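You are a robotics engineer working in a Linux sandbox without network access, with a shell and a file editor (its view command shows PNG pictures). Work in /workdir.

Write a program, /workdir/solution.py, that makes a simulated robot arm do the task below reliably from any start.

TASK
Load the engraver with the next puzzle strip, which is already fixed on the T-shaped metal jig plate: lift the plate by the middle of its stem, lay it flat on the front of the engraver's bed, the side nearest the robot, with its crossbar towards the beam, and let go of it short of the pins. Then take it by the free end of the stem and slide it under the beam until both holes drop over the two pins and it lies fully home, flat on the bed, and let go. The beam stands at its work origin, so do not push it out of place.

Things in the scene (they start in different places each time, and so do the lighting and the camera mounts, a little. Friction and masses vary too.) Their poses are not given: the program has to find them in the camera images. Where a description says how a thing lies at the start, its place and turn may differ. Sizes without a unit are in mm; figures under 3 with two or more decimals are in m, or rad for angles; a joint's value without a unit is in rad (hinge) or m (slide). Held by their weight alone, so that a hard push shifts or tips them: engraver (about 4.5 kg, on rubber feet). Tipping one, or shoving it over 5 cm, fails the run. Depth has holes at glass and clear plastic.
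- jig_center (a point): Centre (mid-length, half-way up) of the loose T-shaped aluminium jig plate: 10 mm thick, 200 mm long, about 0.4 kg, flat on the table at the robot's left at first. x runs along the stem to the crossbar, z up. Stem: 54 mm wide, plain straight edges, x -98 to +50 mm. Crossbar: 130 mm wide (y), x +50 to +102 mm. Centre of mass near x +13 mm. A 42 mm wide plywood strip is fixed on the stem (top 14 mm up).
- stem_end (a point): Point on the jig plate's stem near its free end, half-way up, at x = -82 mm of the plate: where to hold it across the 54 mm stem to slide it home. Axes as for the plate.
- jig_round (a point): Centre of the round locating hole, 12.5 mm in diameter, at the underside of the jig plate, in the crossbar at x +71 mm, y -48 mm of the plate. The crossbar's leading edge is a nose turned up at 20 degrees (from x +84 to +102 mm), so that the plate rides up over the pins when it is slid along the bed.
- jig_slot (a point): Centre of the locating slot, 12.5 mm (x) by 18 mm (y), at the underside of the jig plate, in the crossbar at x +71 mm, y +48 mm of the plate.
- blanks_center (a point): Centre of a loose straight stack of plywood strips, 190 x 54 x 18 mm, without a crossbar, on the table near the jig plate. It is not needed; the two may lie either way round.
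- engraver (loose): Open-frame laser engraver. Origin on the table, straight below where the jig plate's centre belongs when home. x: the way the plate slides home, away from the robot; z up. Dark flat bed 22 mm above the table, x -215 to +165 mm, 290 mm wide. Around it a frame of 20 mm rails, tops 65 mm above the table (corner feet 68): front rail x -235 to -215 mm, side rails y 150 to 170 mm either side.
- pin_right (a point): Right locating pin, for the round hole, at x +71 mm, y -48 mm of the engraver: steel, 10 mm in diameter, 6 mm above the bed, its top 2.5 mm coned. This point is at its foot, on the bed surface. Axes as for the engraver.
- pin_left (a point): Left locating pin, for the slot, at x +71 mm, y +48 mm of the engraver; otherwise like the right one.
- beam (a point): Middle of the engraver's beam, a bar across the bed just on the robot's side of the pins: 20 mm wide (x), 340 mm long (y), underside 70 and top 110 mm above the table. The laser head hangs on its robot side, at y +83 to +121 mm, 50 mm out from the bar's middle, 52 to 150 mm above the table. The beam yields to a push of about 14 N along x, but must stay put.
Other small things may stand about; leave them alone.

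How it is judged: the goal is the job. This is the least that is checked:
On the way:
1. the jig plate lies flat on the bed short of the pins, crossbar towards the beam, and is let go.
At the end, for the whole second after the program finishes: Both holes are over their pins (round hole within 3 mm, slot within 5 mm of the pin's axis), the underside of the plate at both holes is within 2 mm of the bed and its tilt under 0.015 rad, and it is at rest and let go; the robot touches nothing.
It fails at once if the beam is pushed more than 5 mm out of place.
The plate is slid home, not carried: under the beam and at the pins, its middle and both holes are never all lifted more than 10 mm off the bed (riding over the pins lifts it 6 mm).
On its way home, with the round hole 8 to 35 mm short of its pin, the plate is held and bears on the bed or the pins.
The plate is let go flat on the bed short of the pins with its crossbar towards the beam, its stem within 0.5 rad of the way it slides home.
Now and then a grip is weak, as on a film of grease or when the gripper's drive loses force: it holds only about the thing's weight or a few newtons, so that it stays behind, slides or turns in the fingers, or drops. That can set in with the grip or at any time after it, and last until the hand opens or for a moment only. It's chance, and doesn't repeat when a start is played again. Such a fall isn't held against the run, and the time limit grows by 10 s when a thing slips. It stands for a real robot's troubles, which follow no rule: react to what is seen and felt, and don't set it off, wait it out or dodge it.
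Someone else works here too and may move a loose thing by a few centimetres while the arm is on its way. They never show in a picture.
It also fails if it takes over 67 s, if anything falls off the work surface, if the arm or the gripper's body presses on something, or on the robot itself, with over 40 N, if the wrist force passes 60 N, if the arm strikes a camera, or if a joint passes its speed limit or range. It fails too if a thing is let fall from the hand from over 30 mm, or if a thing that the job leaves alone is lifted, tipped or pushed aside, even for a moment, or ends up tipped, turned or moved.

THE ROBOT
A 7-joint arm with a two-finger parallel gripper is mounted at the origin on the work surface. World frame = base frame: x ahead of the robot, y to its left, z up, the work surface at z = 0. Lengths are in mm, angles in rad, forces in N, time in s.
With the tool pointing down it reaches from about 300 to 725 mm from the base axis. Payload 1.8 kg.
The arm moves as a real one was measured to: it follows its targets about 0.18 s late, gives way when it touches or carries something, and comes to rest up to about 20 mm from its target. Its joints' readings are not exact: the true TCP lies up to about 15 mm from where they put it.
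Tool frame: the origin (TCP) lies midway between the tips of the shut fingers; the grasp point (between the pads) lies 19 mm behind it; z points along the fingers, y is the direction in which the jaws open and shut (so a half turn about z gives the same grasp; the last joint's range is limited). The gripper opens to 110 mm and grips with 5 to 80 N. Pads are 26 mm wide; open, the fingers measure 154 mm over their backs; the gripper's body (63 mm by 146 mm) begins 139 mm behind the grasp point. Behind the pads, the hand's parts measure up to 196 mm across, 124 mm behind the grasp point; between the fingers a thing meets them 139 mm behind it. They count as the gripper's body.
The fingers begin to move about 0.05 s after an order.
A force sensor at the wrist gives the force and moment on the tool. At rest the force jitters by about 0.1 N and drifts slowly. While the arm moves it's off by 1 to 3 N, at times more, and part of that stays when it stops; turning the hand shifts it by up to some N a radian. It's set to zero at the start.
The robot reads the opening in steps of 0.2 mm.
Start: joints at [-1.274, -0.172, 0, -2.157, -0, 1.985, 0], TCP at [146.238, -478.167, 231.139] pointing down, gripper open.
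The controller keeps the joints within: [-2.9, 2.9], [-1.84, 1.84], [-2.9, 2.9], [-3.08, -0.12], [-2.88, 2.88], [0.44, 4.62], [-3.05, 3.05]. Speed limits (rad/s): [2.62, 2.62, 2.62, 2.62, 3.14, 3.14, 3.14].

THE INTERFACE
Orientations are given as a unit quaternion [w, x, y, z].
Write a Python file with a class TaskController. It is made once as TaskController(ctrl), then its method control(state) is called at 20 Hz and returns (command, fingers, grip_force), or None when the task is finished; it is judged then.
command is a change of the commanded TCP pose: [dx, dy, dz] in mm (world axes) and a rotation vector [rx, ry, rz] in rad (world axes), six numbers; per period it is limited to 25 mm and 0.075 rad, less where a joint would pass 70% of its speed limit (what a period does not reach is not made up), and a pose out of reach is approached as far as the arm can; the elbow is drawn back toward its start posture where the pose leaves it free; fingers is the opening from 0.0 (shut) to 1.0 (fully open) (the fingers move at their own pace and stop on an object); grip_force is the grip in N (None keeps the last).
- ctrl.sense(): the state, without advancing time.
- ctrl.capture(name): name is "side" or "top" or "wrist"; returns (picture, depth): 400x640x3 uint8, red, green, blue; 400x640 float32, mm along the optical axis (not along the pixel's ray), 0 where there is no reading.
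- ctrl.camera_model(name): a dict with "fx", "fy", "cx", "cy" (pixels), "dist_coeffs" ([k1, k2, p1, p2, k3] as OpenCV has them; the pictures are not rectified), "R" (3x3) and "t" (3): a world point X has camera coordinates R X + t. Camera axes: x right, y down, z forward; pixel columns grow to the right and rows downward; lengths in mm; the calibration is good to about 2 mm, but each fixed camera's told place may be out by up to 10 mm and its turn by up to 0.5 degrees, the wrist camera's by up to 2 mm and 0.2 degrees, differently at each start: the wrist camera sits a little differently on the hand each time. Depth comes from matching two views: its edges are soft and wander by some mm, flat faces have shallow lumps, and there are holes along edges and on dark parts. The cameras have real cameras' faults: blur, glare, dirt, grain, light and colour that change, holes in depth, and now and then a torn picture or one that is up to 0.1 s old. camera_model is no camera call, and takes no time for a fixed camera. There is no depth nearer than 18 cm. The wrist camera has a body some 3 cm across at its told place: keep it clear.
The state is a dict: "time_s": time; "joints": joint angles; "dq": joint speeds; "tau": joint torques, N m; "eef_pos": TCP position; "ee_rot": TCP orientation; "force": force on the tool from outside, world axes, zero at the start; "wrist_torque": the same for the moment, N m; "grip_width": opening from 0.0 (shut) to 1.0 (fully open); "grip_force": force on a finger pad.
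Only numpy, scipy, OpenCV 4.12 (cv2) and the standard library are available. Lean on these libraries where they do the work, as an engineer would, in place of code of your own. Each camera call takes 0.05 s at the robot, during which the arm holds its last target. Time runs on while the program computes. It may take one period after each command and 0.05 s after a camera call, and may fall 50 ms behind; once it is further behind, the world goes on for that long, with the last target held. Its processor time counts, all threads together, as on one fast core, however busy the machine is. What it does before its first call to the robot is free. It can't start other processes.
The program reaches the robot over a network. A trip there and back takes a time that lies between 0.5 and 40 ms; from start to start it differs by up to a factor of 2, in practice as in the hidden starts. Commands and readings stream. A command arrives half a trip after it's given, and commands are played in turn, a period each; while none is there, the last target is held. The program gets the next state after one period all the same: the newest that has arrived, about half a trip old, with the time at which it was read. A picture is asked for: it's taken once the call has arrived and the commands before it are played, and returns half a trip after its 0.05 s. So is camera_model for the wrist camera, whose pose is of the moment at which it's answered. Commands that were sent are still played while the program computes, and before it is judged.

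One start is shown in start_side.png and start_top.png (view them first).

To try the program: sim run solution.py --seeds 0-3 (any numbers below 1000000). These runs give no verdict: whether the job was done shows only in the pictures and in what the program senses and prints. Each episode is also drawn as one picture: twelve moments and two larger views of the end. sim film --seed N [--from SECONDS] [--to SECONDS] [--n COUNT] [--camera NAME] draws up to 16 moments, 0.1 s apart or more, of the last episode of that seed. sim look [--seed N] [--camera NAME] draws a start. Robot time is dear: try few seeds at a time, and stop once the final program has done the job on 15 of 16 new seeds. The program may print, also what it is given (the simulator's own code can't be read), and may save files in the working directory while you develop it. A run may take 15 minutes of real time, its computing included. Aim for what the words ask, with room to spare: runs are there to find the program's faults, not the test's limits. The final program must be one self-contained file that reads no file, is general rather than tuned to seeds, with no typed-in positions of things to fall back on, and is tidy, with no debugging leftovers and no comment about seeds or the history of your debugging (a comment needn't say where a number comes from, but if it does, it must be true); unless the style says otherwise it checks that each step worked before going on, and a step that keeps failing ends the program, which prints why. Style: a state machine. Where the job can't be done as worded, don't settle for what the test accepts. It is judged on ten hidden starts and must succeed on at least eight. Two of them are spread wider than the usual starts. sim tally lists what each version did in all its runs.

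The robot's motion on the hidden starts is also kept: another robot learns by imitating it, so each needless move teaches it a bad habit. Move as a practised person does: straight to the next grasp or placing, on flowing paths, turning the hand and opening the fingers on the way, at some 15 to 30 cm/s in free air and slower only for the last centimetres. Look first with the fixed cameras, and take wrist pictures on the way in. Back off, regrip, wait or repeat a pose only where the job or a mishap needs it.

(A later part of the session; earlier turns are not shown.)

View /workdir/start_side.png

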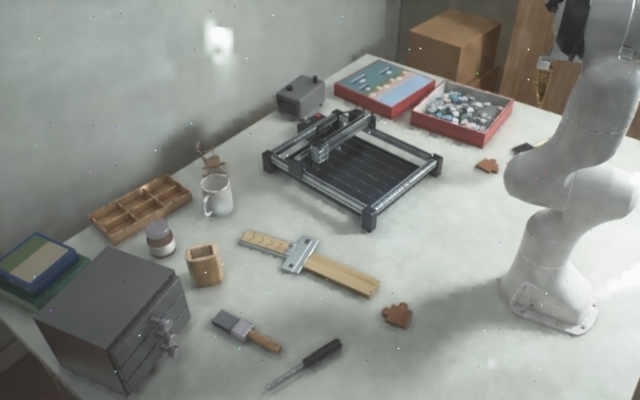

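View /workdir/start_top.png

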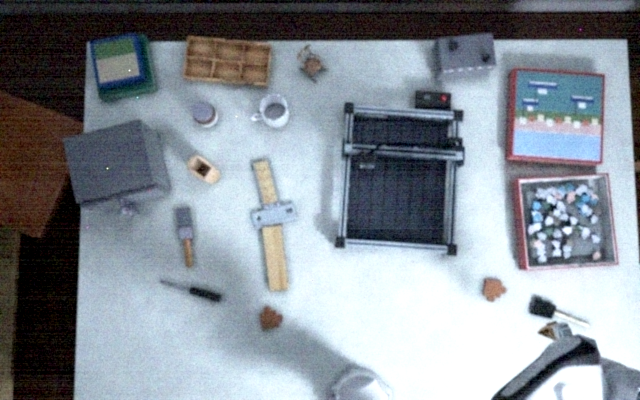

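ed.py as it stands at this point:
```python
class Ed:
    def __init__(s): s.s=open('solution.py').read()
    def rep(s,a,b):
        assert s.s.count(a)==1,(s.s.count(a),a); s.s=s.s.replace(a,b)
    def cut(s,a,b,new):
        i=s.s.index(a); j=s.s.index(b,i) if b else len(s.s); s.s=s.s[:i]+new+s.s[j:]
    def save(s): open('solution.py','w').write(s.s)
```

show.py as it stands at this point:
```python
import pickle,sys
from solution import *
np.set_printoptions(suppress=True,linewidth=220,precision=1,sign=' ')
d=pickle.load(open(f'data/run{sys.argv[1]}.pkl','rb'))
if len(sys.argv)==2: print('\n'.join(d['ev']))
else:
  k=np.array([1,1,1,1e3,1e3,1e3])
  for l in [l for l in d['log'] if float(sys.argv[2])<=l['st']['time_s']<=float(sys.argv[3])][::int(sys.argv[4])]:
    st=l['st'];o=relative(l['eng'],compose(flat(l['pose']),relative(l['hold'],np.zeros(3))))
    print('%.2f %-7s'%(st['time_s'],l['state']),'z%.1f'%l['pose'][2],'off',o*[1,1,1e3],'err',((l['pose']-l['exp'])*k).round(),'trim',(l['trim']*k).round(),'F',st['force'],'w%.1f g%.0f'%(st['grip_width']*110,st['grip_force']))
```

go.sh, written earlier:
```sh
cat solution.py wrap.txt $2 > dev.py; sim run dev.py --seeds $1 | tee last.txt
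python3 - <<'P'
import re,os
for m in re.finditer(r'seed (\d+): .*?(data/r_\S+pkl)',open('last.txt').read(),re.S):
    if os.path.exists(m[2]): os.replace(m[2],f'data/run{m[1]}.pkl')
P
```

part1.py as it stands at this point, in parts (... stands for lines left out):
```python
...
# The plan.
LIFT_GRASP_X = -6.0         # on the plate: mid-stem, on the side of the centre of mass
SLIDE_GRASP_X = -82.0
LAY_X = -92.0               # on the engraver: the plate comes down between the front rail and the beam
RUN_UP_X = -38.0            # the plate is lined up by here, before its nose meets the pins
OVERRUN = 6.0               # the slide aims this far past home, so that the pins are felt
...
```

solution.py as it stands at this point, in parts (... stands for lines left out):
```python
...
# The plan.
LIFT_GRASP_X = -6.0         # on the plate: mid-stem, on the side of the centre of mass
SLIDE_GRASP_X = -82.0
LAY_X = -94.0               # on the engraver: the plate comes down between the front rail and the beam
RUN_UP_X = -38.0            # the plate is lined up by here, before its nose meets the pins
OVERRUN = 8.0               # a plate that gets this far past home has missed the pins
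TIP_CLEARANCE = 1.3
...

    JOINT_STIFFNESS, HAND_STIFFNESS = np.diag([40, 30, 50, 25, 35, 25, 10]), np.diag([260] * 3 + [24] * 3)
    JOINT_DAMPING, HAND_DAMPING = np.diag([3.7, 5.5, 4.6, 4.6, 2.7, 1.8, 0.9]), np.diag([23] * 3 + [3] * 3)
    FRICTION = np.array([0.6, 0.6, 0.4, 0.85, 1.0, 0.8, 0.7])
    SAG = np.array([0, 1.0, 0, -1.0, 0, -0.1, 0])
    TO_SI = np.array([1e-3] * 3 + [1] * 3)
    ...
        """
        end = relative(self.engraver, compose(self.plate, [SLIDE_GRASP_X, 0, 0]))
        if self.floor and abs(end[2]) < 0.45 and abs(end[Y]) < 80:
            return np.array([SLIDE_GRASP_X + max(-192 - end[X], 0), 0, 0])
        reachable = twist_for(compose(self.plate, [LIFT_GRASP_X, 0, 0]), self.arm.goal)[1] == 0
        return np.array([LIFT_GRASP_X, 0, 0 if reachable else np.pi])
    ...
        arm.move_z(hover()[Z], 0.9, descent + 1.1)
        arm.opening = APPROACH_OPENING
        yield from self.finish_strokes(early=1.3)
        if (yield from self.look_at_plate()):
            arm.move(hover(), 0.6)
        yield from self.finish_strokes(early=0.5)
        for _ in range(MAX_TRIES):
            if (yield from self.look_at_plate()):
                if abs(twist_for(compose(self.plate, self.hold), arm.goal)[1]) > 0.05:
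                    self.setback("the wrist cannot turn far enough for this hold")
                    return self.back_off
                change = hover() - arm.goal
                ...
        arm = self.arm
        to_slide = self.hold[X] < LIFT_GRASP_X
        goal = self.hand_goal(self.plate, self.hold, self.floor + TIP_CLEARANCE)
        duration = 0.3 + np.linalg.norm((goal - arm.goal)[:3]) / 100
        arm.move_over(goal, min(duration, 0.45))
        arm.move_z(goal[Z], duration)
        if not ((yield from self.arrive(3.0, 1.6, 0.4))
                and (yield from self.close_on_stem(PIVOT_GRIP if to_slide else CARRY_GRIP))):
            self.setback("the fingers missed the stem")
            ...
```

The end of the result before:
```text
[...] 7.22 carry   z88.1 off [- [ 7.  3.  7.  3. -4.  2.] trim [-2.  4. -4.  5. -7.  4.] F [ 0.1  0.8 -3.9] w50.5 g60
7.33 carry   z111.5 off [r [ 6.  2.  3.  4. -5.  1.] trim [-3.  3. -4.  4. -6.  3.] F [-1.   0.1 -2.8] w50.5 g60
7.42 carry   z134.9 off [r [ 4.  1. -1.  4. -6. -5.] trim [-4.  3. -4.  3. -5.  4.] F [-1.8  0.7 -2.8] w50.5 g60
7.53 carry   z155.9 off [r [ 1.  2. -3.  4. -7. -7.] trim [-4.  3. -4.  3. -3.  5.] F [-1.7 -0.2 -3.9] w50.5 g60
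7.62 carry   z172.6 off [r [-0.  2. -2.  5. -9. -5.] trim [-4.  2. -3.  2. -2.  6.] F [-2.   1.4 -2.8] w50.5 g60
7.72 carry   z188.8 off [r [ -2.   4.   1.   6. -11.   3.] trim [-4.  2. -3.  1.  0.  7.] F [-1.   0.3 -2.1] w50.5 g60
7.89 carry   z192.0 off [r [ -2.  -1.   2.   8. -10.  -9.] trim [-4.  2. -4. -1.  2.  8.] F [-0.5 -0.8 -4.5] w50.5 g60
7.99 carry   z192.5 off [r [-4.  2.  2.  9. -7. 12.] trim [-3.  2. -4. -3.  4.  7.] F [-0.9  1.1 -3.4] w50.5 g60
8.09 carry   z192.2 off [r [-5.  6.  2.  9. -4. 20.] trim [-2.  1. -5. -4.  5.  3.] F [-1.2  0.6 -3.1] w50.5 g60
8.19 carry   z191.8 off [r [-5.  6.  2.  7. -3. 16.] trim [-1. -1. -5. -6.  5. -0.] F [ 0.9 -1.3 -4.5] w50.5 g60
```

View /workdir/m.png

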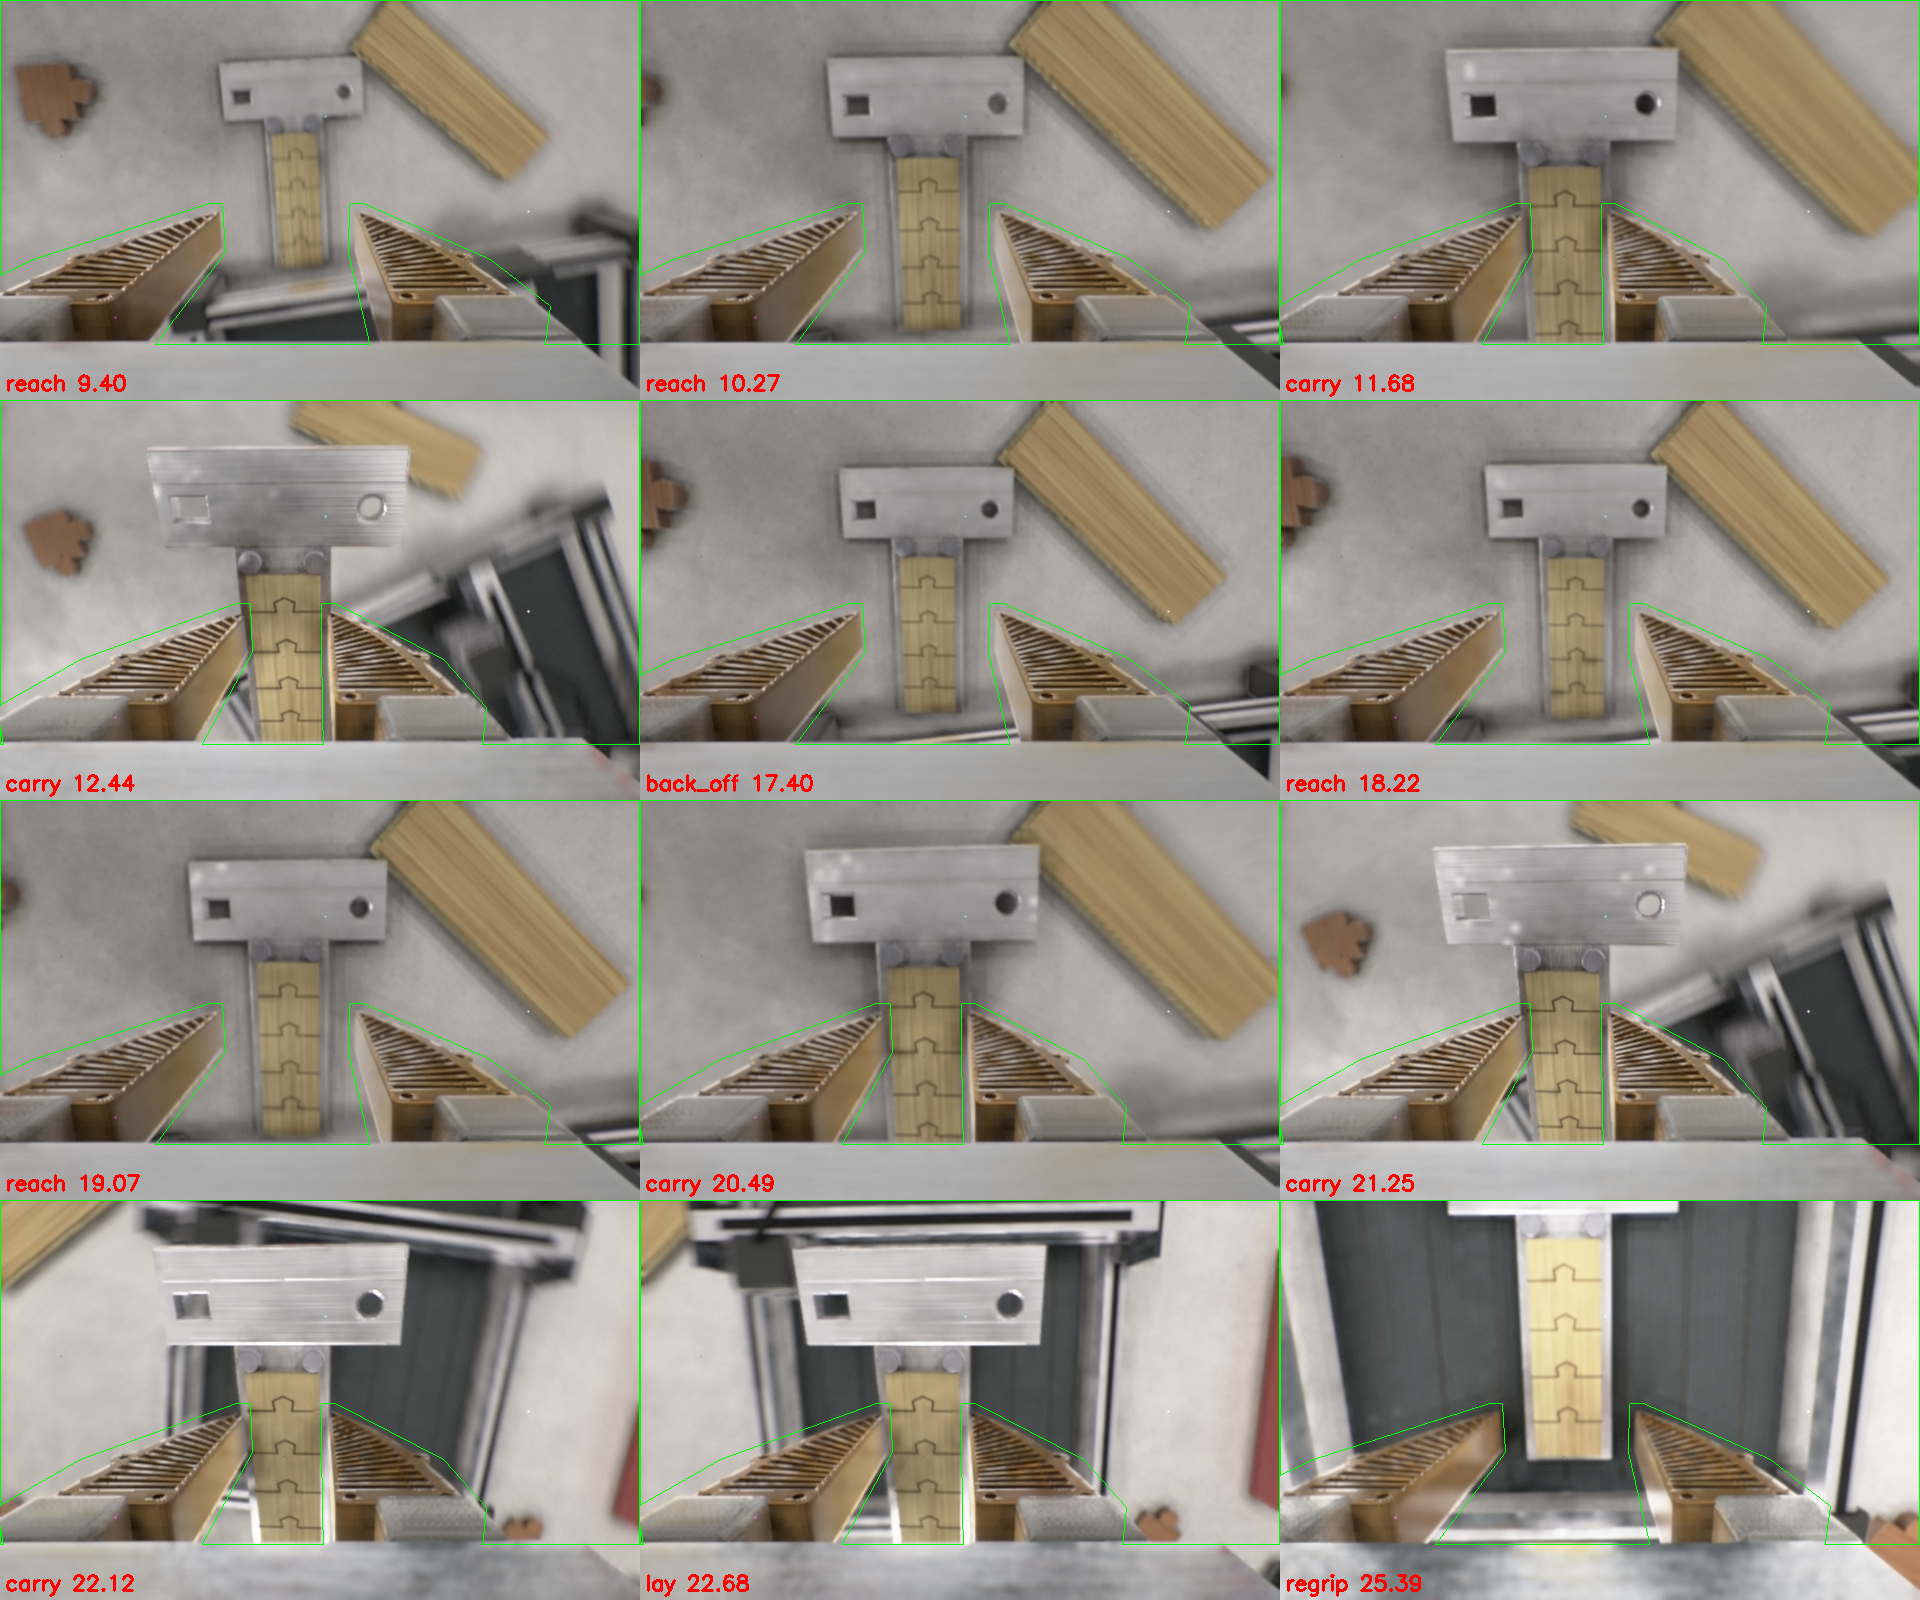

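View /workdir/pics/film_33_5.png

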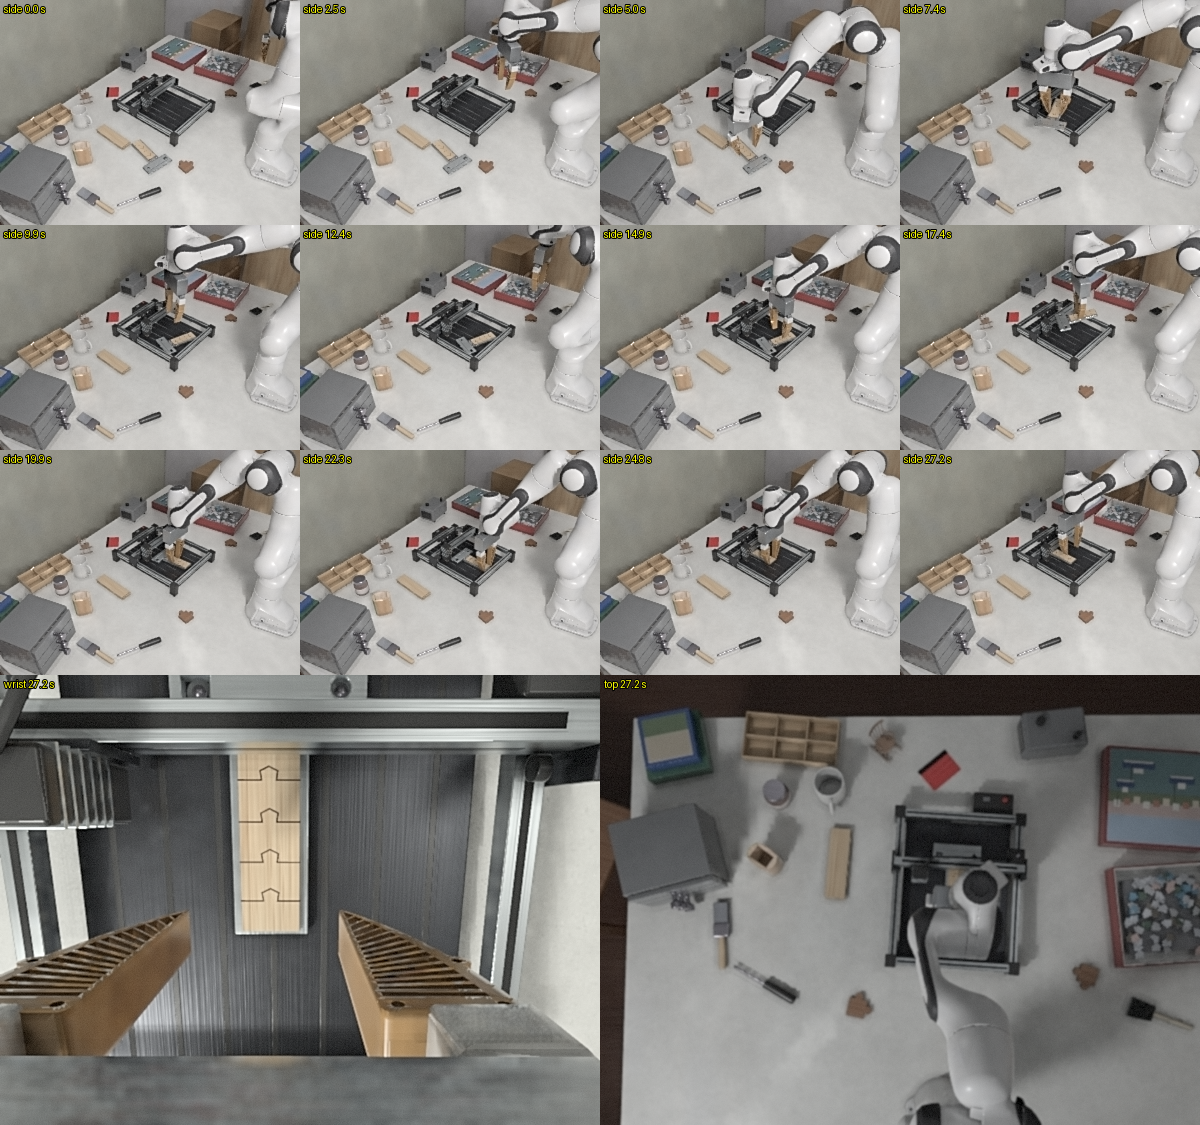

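```bash
cd /workdir; python3 - <<'E'
from ed import Ed
e=Ed()
e.rep("np.array([0.6, 0.6, 0.4, 0.85, 1.0, 0.8, 0.7])","np.array([0.25, 0.6, 0.15, 0.85, 0.8, 0.8, 0.7])")
e.rep("LAY_X = -94.0","LAY_X = -92.0")
e.rep("max(-192 - end[X], 0)","max(FINGERS_MIN_X - end[X], 0)")
e.rep("RUN_UP_X = ","FINGERS_MIN_X = -181.0      # the fingers keep clear of the front rail\nRUN_UP_X = ")
e.rep('''            if (yield from self.look_at_plate()):
                return self.grasp
''','''            if (yield from self.look_at_plate()):
                self.hold = self.choose_hold()
                return self.grasp
''')
e.rep('''        duration = 0.3 + np.linalg.norm((goal - arm.goal)[:3]) / 100
        arm.move_over(goal, min(duration, 0.45))
        arm.move_z(goal[Z], duration)
''','''        arm.move(goal, 0.4 + np.linalg.norm((goal - arm.goal)[:3]) / 150)
''')
e.rep("self.arrive(3.0, 1.6, 0.4)","self.arrive(3.0, 1.8, 0.4)")
e.save()
E
bash go.sh 11-13; python3 show.py 11 4 15 3 | cut -c1-125; sed -n 1,60p solution.py; sed -n '/^class TaskFailed/,$p' solution.py; awk 'length>120' solution.py
```

```text
seed 11: ran (3.55 s, 0.79 s of it while the program computed)
  peaks (forces smoothed over 0.04 s; joint_speed as a share of its limit): {'wrist_N': 0.06, 'joint_speed': 0.0}
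  printed:
    data/r_124.95.pkl
    0.0 s: the plate is not seen lying flat; trying again.
    0.01 survey; 0.5 s: the plate is not seen lying flat; trying again.
    1.0 s: the plate is not seen lying flat; trying again.
    1.4 s: the plate is not seen lying flat; trying again.
    Giving up: the plate is not seen lying flat, 5 times.
    1.94 end; 
seed 12: ran (17.86 s, 0.22 s of it while the program computed)
  peaks (forces smoothed over 0.04 s; joint_speed as a share of its limit): {'wrist_N': 9.93, 'joint_speed': 0.33}
  printed:
    data/r_106.90.pkl
    0.07 reach; 4.92 grasp; 5.78 carry; 9.43 lay; 11.23 regrip; 12.24 grasp; 12.94 slide; 15.38 release; The plate is home: holes +1.3 mm along, -0.1 mm across, -0.0 mm up.
    15.75 leave; 16.55 end; 
seed 13: ran (18.96 s, 0.17 s of it while the program computed)
  peaks (forces smoothed over 0.04 s; joint_speed as a share of its limit): {'wrist_N': 10.95, 'joint_speed': 0.35}; upsets: ['jig was moved 32 mm at 3.7 s']
  printed:
    data/r_123.41.pkl
    0.01 reach; 5.20 grasp; 6.05 carry; 9.95 lay; 11.72 regrip; 12.78 grasp; 13.93 slide; 16.48 release; The plate is home: holes +1.4 mm along, +1.0 mm across, -0.1 mm up.
    16.84 leave; 17.64 end; 
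seed 11 drawn, picture: /workdir/pics/film_36_11.png
seed 12 drawn, picture: /workdir/pics/film_36_12.png
seed 13 drawn, picture: /workdir/pics/film_36_13.png
3 run
"""Load the engraver: lay the jig plate on the bed, regrip it by the stem's end, slide it onto the pins.

Units are mm, rad, N and s. A flat pose is (x, y, yaw). A hand pose is (x, y, z, tilt x, tilt y, yaw),
with the fingers pointing down at zero tilt.
"""
from collections import Counter, deque, namedtuple
from functools import partial
from itertools import product

import cv2
import numpy as np
from scipy.ndimage import gaussian_filter1d
from scipy.optimize import least_squares
from scipy.spatial.transform import Rotation

cv2.setNumThreads(1)

# The things.
BED_Z = 22.0
PLATE_TOP = 10.0
STRIP_TOP = 14.0
STRIP_X = (-95.0, 36.0)
STEM_WIDTH = 54.0
HOLE_X = 71.0
PLATE_BOXES = (((-104, 50), (-32, 32), (0, 14)), ((44, 110), (-71, 71), (0, 14)))      # padded
PLATE_REACH = 110.0         # from a mid-stem hold to the farther end
PLATE_WEIGHT = 3.9
BEAM_X = 37.0               # give or take some mm
BEAM_TOP = 110.0
RAIL_TOP = 65.0
BEAM_BOX = ((BEAM_X - 17, BEAM_X + 17), (-170, 170), (68, 112))     # padded
LASER_HEAD_BOX = ((BEAM_X - 57, BEAM_X), (79, 125), (48, 152))      # padded

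# The robot.
LINKS = np.array([(0, 333, 0), (0, 0, -1), (0, 316, 1), (82.5, 0, 1), (-82.5, 384, -1), (0, 0, 1),
                  (88, 0, 1)]) * [1, 1, np.pi / 2]      # modified Denavit-Hartenberg a, d, alpha
JAW_SPAN = 110.0
HAND_BODY_ROW = 345         # the gripper's body fills the wrist picture from this row down
FINGER_PROFILE = ((-2, 3), (6, 3), (-2, -130), (42, -130), (42, -95))    # (out from the pad, tool z), padded
TWIST_RANGE = (-2.90, 2.97)  # hand yaw less the arm's bearing that the last joint allows with a margin
PICTURE_AGE = 0.05          # of a picture, against the state read right after it
WORK_CENTRE = np.array([480.0, 100.0, 0.0])     # the fixed cameras search all that the arm can reach around here
WORK_HALF_SIZE = 640
STAND_BACK = np.array([320.0, -400.0, 230.0, 0.0, 0.0, 0.0])     # hand pose out of the fixed cameras' way

# The plan.
LIFT_GRASP_X = -6.0         # on the plate: mid-stem, on the side of the centre of mass
SLIDE_GRASP_X = -82.0
LAY_X = -92.0               # on the engraver: the plate comes down between the front rail and the beam
FINGERS_MIN_X = -181.0      # the fingers keep clear of the front rail
RUN_UP_X = -38.0            # the plate is lined up by here, before its nose meets the pins
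OVERRUN = 8.0               # a plate that gets this far past home has missed the pins
TIP_CLEARANCE = 1.3
HOVER = 25.0                # the fingertips stay this far above the floor until the aim is confirmed
CARRY_Z = 190.0
APPROACH_OPENING = 86.0
CARRY_GRIP = 60.0
STEER_GRIP = 30.0
PIVOT_GRIP = 15.0           # light enough for the plate to tip in the fingers under its own weight
SEAT_FORCE = 5.5
class TaskFailed(Exception):
    pass


class TaskController:
    """State machine. Each state is a generator that yields once a period and returns the next state.

    survey -> reach -> grasp -> carry -> lay -> regrip -> grasp -> slide -> release -> leave
    After a mishap (put_back, lost_plate), back_off looks again from the wrist and stand_back leads to a new survey.
    """

    def __init__(self, ctrl):
        self.ctrl = ctrl
        self.arm = Arm(ctrl.sense())
        self.models = {name: ctrl.camera_model(name) for name in ("top", "side", "wrist")}
        self.lenses = {name: Lens(model, 2 if name == "wrist" else 1) for name, model in self.models.items()}
        axes, position = self.told_pose("wrist")
        hand = hand_rotation(self.arm.pose).as_matrix()
        self.mount = hand.T @ axes, hand.T @ (position - self.arm.pose[:3])
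        self.engraver = self.plate = None       # flat poses
        self.floor = 0.0                        # height of what the plate lies on
        self.skew = np.zeros(3)                 # error of the arm's readings here: z, tilt x, tilt y
        self.hold = None                        # the hand's flat pose on the plate
        self.hold_z = TIP_CLEARANCE             # the fingertips' height over the plate's underside
        self.picked_at = None                   # the hand's pose when it lifted the plate
        self.droop = 0.0                        # of the carried plate's lower end
        self.setbacks = Counter()
        self.running = self.survey()

    def control(self, state):
        self.arm.read(state)
        while self.running is not None:
            try:
                next(self.running)
                return self.arm.command()
            except StopIteration as finished:
                self.running = finished.value() if finished.value else None
            except TaskFailed as reason:
                print(f"Giving up: {reason}.")
                self.running = None
        return None

    def setback(self, what):
        self.setbacks[what] += 1
        if self.setbacks[what] >= MAX_TRIES:
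            raise TaskFailed(f"{what}, {MAX_TRIES} times")
        print(f"{self.arm.time:.1f} s: {what}; trying again.")

    # ------------------------------------------------------------ looking

    def told_pose(self, name):
        axes = np.array(self.models[name]["R"]).T
        return axes, -axes @ self.models[name]["t"]

    def fixed_view(self, name):
        view = View(self.lenses[name], *self.ctrl.capture(name), *self.told_pose(name))
        points = view.cloud()[::3]
        view.level(points[np.hypot(*(points - WORK_CENTRE)[:, :2].T) < 480], 0.0, WORK_CENTRE)
        return view

    def wrist_view(self):
        """A wrist picture with the hand masked out, and the hand's pose when it was taken."""
        picture, depth = self.ctrl.capture("wrist")
        self.arm.read(self.ctrl.sense())
        hand = self.arm.pose_at(self.arm.time - PICTURE_AGE)
        axes = hand_rotation(hand).as_matrix()
        view = View(self.lenses["wrist"], picture, depth, axes @ self.mount[0], hand[:3] + axes @ self.mount[1])
        view.clear[HAND_BODY_ROW:] = 0
        for side in (-1, 1):
            finger = [(x, side * (self.arm.width / 2 + out), z) for x in (-16, 16) for out, z in FINGER_PROFILE]
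            view.hide(finger @ axes.T + hand[:3])
        return view, hand

    def level(self, view, hand, floor):
        """Level a wrist view on the table or the bed."""
        points = view.cloud()
        x, y, _ = to_local(self.engraver, points).T
        on_bed, off_engraver = (abs(x + 25) < 180) & (abs(y) < 135), (abs(x + 25) > 230) | (abs(y) > 190)
        skew = view.level(points[on_bed if floor else off_engraver], floor, hand[:3])
        if skew is None:
            return False
        if self.arm.velocity()[Z] < -75:        # on the way down, a stale picture shows the floor too low
            skew[0] = np.clip(skew[0], self.skew[0], self.skew[0] + 4)
        self.skew = skew
        return True

    def sight_plate(self, view, search):
        """Update the plate's pose from a levelled view, searching around its last pose if asked."""
        guess = self.plate
        if self.floor:
            view.hide(to_world(self.engraver, spots(*BEAM_BOX)))
        if search:
            guess, misfit = best_near(PlanView(view, guess, 220, self.floor).plate_misfit, guess, 64, 0.45)
            if misfit > (0.3 if self.floor else 0.22):
                return False
        pose, support = PLATE_OUTLINE.fit(view, guess, self.floor, ((11, 5), (3, 2.5)))
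        if support >= 10:
            self.plate = pose
        return support >= 10

    def sight_engraver(self, view, search, outline=FRAME_OUTLINE):
        """Update the engraver's pose from a levelled view, searching around its last pose if asked."""
        guess = self.engraver
        if search:
            guess, _ = best_near(partial(engraver_misfit, view), guess, 56, 0.18)
        view.hide(to_world(guess, spots(*LASER_HEAD_BOX)))
        pose, support = outline.fit(view, guess, 0.0, ((14, 11), (3, 3)))
        if support >= 12:
            self.engraver = pose
        return support >= 12

    def look_past_plate(self):
        """Measure the engraver from above with the plate in the hand, and how the plate hangs."""
        view, hand = self.wrist_view()
        self.droop = self.droop_in(view, hand)
        for box in PLATE_BOXES:
            view.hide(to_world(self.plate_in(hand), spots(*box) + [0, 0, hand[Z] - self.hold_z]))
        levelled = self.level(view, hand, BED_Z)
        yield
        return levelled and self.sight_engraver(view, True, FRAME_AND_BEAM_OUTLINE)

    def look_at_plate(self, held=False):
        """Measure the lying plate, the engraver if it lies on that, and the hold if it is held.

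        Returns the view, or None if they are not seen.
        """
        view, hand = self.wrist_view()
        levelled = self.level(view, hand, self.floor)
        yield
        before = self.engraver
        if not levelled or (self.floor and not self.sight_engraver(view, False)
                            and (held or not self.sight_engraver(view, True))):
            return None
        if held:
            # While sliding, a picture's unknown age spoils its measure along the bed.
            self.engraver = compose(self.engraver, [relative(self.engraver, before)[X], 0, 0])
            self.plate = self.plate_in(hand)
        if not (self.sight_plate(view, True) or self.sight_plate(view, False)):
            return None
        if held:
            self.hold = relative(self.plate, flat(hand))
        return view

    def plate_in(self, hand):
        """Where the held plate is for a pose of the hand."""
        return compose(flat(hand), relative(self.hold, np.zeros(3)))

    def droop_in(self, view, hand):
        """How far the lower end of the carried plate hangs down, from the slope of its strip at the fingers."""
        points = to_local(flat(hand), view.cloud()) - [0, 0, hand[Z] + STRIP_TOP - self.hold_z]
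        fit = fit_plane(points[(abs(points) < (35, 15, 35)).all(1)], np.zeros(2), (70, 8, 3))
        return PLATE_REACH * (1.0 if fit is None else abs(np.sin(np.arctan(fit[0]))))

    def lift_at_holes(self, view):
        """How far the plate's holes are off the bed, from the slope of its strip; None if that is not seen."""
        x, y, z = to_local(self.plate, view.cloud()).T
        strip = (x > -20) & (x < STRIP_X[1] - 6) & (abs(y) < 15) & (z < BED_Z + 30)
        if strip.sum() < 40:
            return None
        return float(np.median((z[strip] - BED_Z - STRIP_TOP) * (HOLE_X + 98) / (x[strip] + 98)))

    # ------------------------------------------------------------ moving

    def hand_goal(self, plate, hold, z):
        """The hand's pose, in the arm's readings, for a hold on a plate pose and a true height."""
        grasp = compose(plate, hold)
        return np.r_[grasp[:2], z + self.skew[0], self.skew[1:], twist_for(grasp, self.arm.goal)[0]]

    def on_bed(self, x):
        return compose(self.engraver, [x, 0, 0])

    def over_bed(self, height):
        """The hand's pose with the plate at a height over the place where it is laid.

        If the wrist cannot turn it quite straight, its crossbar stays centred and keeps clear of the beam.
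        """
        askew = twist_for(compose(self.on_bed(LAY_X), self.hold), self.arm.goal)[1]
        crossbar = self.on_bed(LAY_X + HOLE_X - 45 * abs(askew)) + [0, 0, askew]
        return self.hand_goal(compose(crossbar, [-HOLE_X, 0, 0]), self.hold, BED_Z + self.hold_z + height)

    def choose_hold(self):
        """By the stem's end if the plate lies ready to be slid, else mid-stem with the camera over the crossbar.

        Where the wrist cannot turn that far, the hand takes it the other way round.
        """
        end = relative(self.engraver, compose(self.plate, [SLIDE_GRASP_X, 0, 0]))
        if self.floor and abs(end[2]) < 0.45 and abs(end[Y]) < 80:
            return np.array([SLIDE_GRASP_X + max(FINGERS_MIN_X - end[X], 0), 0, 0])
        reachable = twist_for(compose(self.plate, [LIFT_GRASP_X, 0, 0]), self.arm.goal)[1] == 0
        return np.array([LIFT_GRASP_X, 0, 0 if reachable else np.pi])

    def wait(self, duration):
        end = self.arm.clock + duration
        while self.arm.clock < end:
            yield

    def finish_strokes(self, early=0.0):
        while self.arm.time_left() > early:
            yield

    def arrive(self, across, down, patience):
        """Finish the strokes and come within the tolerances of the goal. False if something is in the way."""
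        arm = self.arm
        calm, trim, end = arm.force, arm.trim, arm.clock + arm.time_left() + patience
        while arm.clock < end:
            error = arm.goal - arm.pose
            if np.linalg.norm(arm.force - calm) > 7:
                arm.ease_off(trim)
                return np.hypot(*error[:2]) < 2 * across and abs(error[Z]) < 5
            along, sideways = to_local(flat(arm.goal), arm.pose[:2])
            if arm.time_left() < 0.1 and np.hypot(along / 2, sideways) < across and -error[Z] < down:
                break
            yield
        return True

    def close_on_stem(self, grip):
        arm = self.arm
        arm.opening, arm.grip = 0.0, grip
        widths = deque(maxlen=3)
        yield from self.wait(0.15)
        for _ in range(40):
            widths.append(arm.width)
            if len(widths) == 3 and np.ptp(widths) < 0.5:
                break
            yield
        return self.has_stem()

    def has_stem(self):
        return -15 < self.arm.width - STEM_WIDTH < 6        # the fingers bend under the grip

    def open_fingers(self):
        self.arm.opening, self.arm.push = APPROACH_OPENING, np.zeros(3)
        for _ in range(20):
            if self.arm.width > STEM_WIDTH + 10:
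                return
            yield
        raise TaskFailed("the fingers do not open")

    def hold_on(self, early):
        """Carry on until the strokes are nearly done. False if the plate is lost or meets something."""
        arm = self.arm
        calm = arm.force
        while self.has_stem() and np.linalg.norm(arm.force - calm) < 14:
            self.plate = self.plate_in(arm.pose)
            if arm.time_left() <= early:
                return True
            yield
        arm.halt()
        return False

    def set_down(self, floor, hanging):
        """Lower the plate until the floor takes its weight, and let go. False if it did not come down flat."""
        arm = self.arm
        rest, trim = floor + self.hold_z + self.skew[0], arm.trim
        arm.move_z(rest - 6, 0.5 + (arm.goal[Z] - rest) / 45)
        end = arm.clock + arm.time_left() + 1.5
        while arm.clock < end and self.has_stem():
            push, gap, sinking = arm.force[Z] - hanging, arm.pose[Z] - rest, -arm.velocity()[Z]
            if push > 20 or (sinking < 12 and ((push > 2.5 and gap < 3.5) or (push > 7 and gap < 8))):
                break
            if push > 6:
                arm.grip = PIVOT_GRIP       # one end is down first
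            if sinking > 20:
                trim = arm.trim
            yield
        arm.ease_off(trim)
        self.plate, self.floor = self.plate_in(arm.pose), floor
        yield from self.open_fingers()
        return arm.pose[Z] - rest < 8

    # ------------------------------------------------------------ states

    def survey(self):
        """Find the engraver and the plate with the fixed cameras."""
        top, side = self.fixed_view("top"), self.fixed_view("side")
        table = PlanView(top, WORK_CENTRE, WORK_HALF_SIZE, 0.0)
        engraver, misfit = find_engraver(top, table)
        if misfit < 0.45:
            self.engraver = engraver
        options = []
        if self.engraver is not None:
            for floor, centre, half_size in ((0.0, WORK_CENTRE, WORK_HALF_SIZE), (BED_Z, self.engraver, 280)):
                plan = PlanView(top, centre, half_size, floor) if floor else table
                witness = PlanView(side, centre, half_size, floor)
                options += [(0.6 * misfit + 0.4 * best_near(witness.plate_misfit, pose, 24, 0)[1], floor, pose)
                            for pose, misfit in plan.plate_candidates()]
        misfit, self.floor, self.plate = min(options, key=lambda option: option[0], default=(1.0, 0.0, None))
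        if misfit < 0.22:
            return self.reach
        self.setback("no engraver is seen" if self.engraver is None else "the plate is not seen lying flat")
        yield from self.wait(0.2)
        return self.survey

    def reach(self):
        """Sweep over to the plate, turning on the way, and correct the aim from wrist pictures."""
        arm = self.arm
        self.hold = self.choose_hold()

        def hover():
            return self.hand_goal(self.plate, self.hold, self.floor + HOVER)

        duration = travel_time((hover() - arm.goal) * ACROSS)
        if duration > 1.3 and arm.goal[Z] < CARRY_Z - 10:
            arm.move_z(CARRY_Z, 0.9)
            yield from self.wait(0.5)
        middle = (hover() + arm.goal)[:2] / 2
        if duration > 2 and np.linalg.norm(middle) < 400:       # bow the path away from the robot's base
            bow = np.r_[middle * (400 / np.linalg.norm(middle) - 1), 0, 0, 0, 0]
            arm.shift(bow, 0.6 * duration)
            arm.shift(-bow, 0.6 * duration, 0.4 * duration)
        arm.move_over(hover(), duration)
        descent = max(duration - (0.5 if self.floor else 1.1), 0)
        arm.move_z(hover()[Z] + 20, 1.45, descent)
        arm.move_z(hover()[Z], 0.9, descent + 1.1)
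        arm.opening = APPROACH_OPENING
        yield from self.finish_strokes(early=1.3)
        if (yield from self.look_at_plate()):
            arm.move(hover(), 0.6)
        yield from self.finish_strokes(early=0.5)
        for _ in range(MAX_TRIES):
            if (yield from self.look_at_plate()):
                if abs(twist_for(compose(self.plate, self.hold), arm.goal)[1]) > 0.05:
                    self.setback("the wrist cannot turn far enough for this hold")
                    return self.back_off
                change = hover() - arm.goal
                if np.hypot(*change[:2]) < 10 and abs(change[YAW]) < 0.12:
                    return self.grasp
                arm.move(hover(), travel_time(change))
                yield from self.finish_strokes()
        self.setback("the plate is not where it was seen")
        return self.back_off

    def grasp(self):
        """Come down over the stem and close on it."""
        arm = self.arm
        to_slide = self.hold[X] < LIFT_GRASP_X
        goal = self.hand_goal(self.plate, self.hold, self.floor + TIP_CLEARANCE)
        arm.move(goal, 0.4 + np.linalg.norm((goal - arm.goal)[:3]) / 150)
        if not ((yield from self.arrive(3.0, 1.8, 0.4))
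                and (yield from self.close_on_stem(PIVOT_GRIP if to_slide else CARRY_GRIP))):
            self.setback("the fingers missed the stem")
            return self.back_off
        self.hold[X] = relative(self.plate, flat(arm.pose))[X]
        self.hold_z = arm.pose[Z] - self.skew[0] - self.floor
        return self.slide if to_slide else self.carry

    def carry(self):
        """Lift the plate and swing it over the frame, to above the front of the bed."""
        arm = self.arm
        self.picked_at = arm.goal
        arm.push = np.array([0, 0, PLATE_WEIGHT])
        arm.move_z(CARRY_Z, 1.3)
        arm.move_over(self.over_bed(0), travel_time((self.over_bed(0) - arm.goal) * ACROSS), 0.5)
        for early in (arm.time_left() - 0.45, arm.time_left() - 1.15):
            if not (yield from self.hold_on(early)):
                return self.put_back if self.has_stem() else self.lost_plate
            self.droop = self.droop_in(*self.wrist_view())
            if self.droop > 20 and self.has_stem():
                return self.put_back
            yield
        for _ in range(2 * MAX_TRIES):
            if not (yield from self.hold_on(0.3)):
                return self.put_back if self.has_stem() else self.lost_plate
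            if (yield from self.look_past_plate()):
                change = (self.over_bed(0) - arm.goal) * ACROSS
                arm.shift(change, travel_time(change))
                if np.hypot(*change[:2]) < 35 and abs(change[YAW]) < 0.06:
                    return self.lay
        return self.put_back

    def lay(self):
        """Lower the plate between the front rail and the beam until the bed bears it, and let go."""
        arm = self.arm
        hanging = arm.force[Z]
        arm.move_z(self.over_bed(10 + self.droop)[Z], 1.3)
        if (yield from self.hold_on(0.85)) and (yield from self.look_past_plate()):
            arm.move_over(self.over_bed(0), 0.45)
        if (yield from self.hold_on(0.35)):
            hanging = min(hanging, arm.force[Z])
        if not self.has_stem():
            return self.lost_plate
        if (yield from self.set_down(BED_Z, hanging)):
            return self.regrip
        self.setback("the plate did not come down flat on the bed")
        return self.back_off

    def regrip(self):
        """Run the open fingers back along the stem to its free end."""
        arm = self.arm
        self.hold = self.choose_hold()

        def at_end(height):
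            return self.hand_goal(self.plate, self.hold, BED_Z + height)

        change = (at_end(0) - arm.goal) * ACROSS
        duration = travel_time(change)
        if abs(change[YAW]) > 1:
            arm.move_z(at_end(60)[Z], 0.7)
            arm.shift(change, duration, 0.3)
            arm.move_z(at_end(HOVER)[Z], 0.7, duration - 0.3)
        else:
            arm.move_z(at_end(6)[Z], 0.3)
            arm.shift(change, duration)
        yield from self.finish_strokes()
        for _ in range(2):
            if (yield from self.look_at_plate()):
                self.hold = self.choose_hold()
                return self.grasp
        self.setback("the plate is not where it was let go")
        return self.back_off

    def slide(self):
        """Push the plate along the bed, steering from wrist pictures, until the pins stop it."""
        arm = self.arm

        def pushed_to(x):
            return self.hand_goal(self.on_bed(x), self.hold, BED_Z)

        def offset():
            return relative(self.engraver, self.plate_in(arm.pose))

        # A quick stroke that lines the plate up runs into a slow one over the pins.
        start = offset()
        in_line = abs(start[Y] + HOLE_X * start[2]) < 2.5 and abs(start[2]) < 0.03 and start[X] < -10
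        run_up = max(RUN_UP_X, start[X]) if in_line else RUN_UP_X
        change = (pushed_to(run_up) - arm.goal) * ACROSS
        duration = 0.5 + np.linalg.norm(change[:2]) / 90 + 2 * abs(change[YAW])
        aim = 2 * OVERRUN
        if abs(change[YAW]) > 0.06:
            arm.grip = STEER_GRIP
        arm.move_z(arm.pose[Z] - 0.5, 0.3)
        arm.shift(change, duration)
        arm.move_over(pushed_to(aim), 0.7 + (aim - run_up) / 32, duration - 0.6)
        looks = [arm.clock + after for after in (duration + 0.35, duration - 0.2, 0.1)]
        calm, trim, held_at, end = arm.force, arm.trim, self.hold[X], arm.clock + arm.time_left() + 1.0
        while arm.clock < end and self.has_stem() and self.hold[X] < held_at + 10:
            if looks and arm.clock >= looks[-1]:
                looks.pop()
                if (yield from self.look_at_plate(held=True)):
                    arm.move_over(pushed_to(aim), max(travel_time((pushed_to(aim) - arm.goal) * ACROSS), 0.5))
            x, speed = offset()[X], to_local([0, 0, self.engraver[2]], arm.velocity()[:2])[X]
            resistance = to_local([0, 0, self.engraver[2]], calm - arm.force)[X]
            if abs(x - RUN_UP_X) < 5:
                arm.grip = PIVOT_GRIP
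            if speed > 15:
                trim = arm.trim
            caught = resistance > SEAT_FORCE and abs(speed) < 5 and x > -OVERRUN
            if caught or abs(resistance) > 2 * SEAT_FORCE or (x > OVERRUN and not looks):
                break
            yield
        arm.ease_off(trim)
        return self.release

    def release(self):
        """Let go and check that the plate lies flat with its holes over the pins."""
        arm = self.arm
        self.plate = self.plate_in(arm.pose)
        yield from self.wait(0.1)
        arm.move_z(arm.goal[Z] + 3, 0.4, 0.1)
        yield from self.open_fingers()
        for _ in range(3):
            view = yield from self.look_at_plate()
            if view is None:
                continue
            along, across = to_local(self.engraver, to_world(self.plate, [HOLE_X, 0])) - [HOLE_X, 0]
            if abs(along) > 10:
                break
            # This near home the crossbar covers the pins, so it can only lie flat with them in its holes.
            lift = self.lift_at_holes(view)
            if lift is not None and lift < 2 and abs(across) < 5:
                print(f"The plate is home: holes {along:+.1f} mm along, {across:+.1f} mm across, {lift:+.1f} mm up.")
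                return self.leave
        self.setback("the plate has slipped or has not dropped over the pins")
        return self.regrip

    def leave(self):
        """Raise the hand clear of the plate."""
        self.arm.move_z(self.arm.goal[Z] + 70, 0.8)
        yield from self.finish_strokes()

    def put_back(self):
        """Return the plate to where it lay, to take it afresh."""
        arm = self.arm
        self.setback("the plate tipped in the fingers" if self.droop > 20 else "no clear way onto the bed was found")
        hanging = arm.force[Z]
        arm.halt()
        arm.move_over(self.picked_at, travel_time((self.picked_at - arm.goal) * ACROSS))
        arm.move_z(min(arm.goal[Z], self.picked_at[Z] + PLATE_REACH), arm.time_left() + 0.2)
        yield from self.hold_on(0.2)
        if self.has_stem():
            yield from self.set_down(self.floor, hanging)
        return self.back_off

    def lost_plate(self):
        """Stop and open the empty fingers."""
        self.setback("the plate slipped from the fingers")
        self.arm.halt()
        yield from self.open_fingers()
        return self.back_off

    def back_off(self):
        """Open, rise and look for the plate from the wrist."""
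        arm = self.arm
        yield from self.open_fingers()
        x, y = to_local(self.engraver, self.plate[:2])
        self.floor = BED_Z if abs(x + 25) < 190 and abs(y) < 145 else 0.0
        arm.move_z(max(arm.goal[Z], CARRY_Z if self.floor else 75), 0.9)
        yield from self.finish_strokes()
        for _ in range(2):
            if (yield from self.look_at_plate()):
                return self.reach
        return self.stand_back

    def stand_back(self):
        """Move aside so that the fixed cameras see the work."""
        arm = self.arm
        arm.move_z(STAND_BACK[Z], 1.0)
        arm.move_over(STAND_BACK, travel_time(STAND_BACK - arm.goal), 0.3)
        yield from self.finish_strokes()
        return self.survey
```

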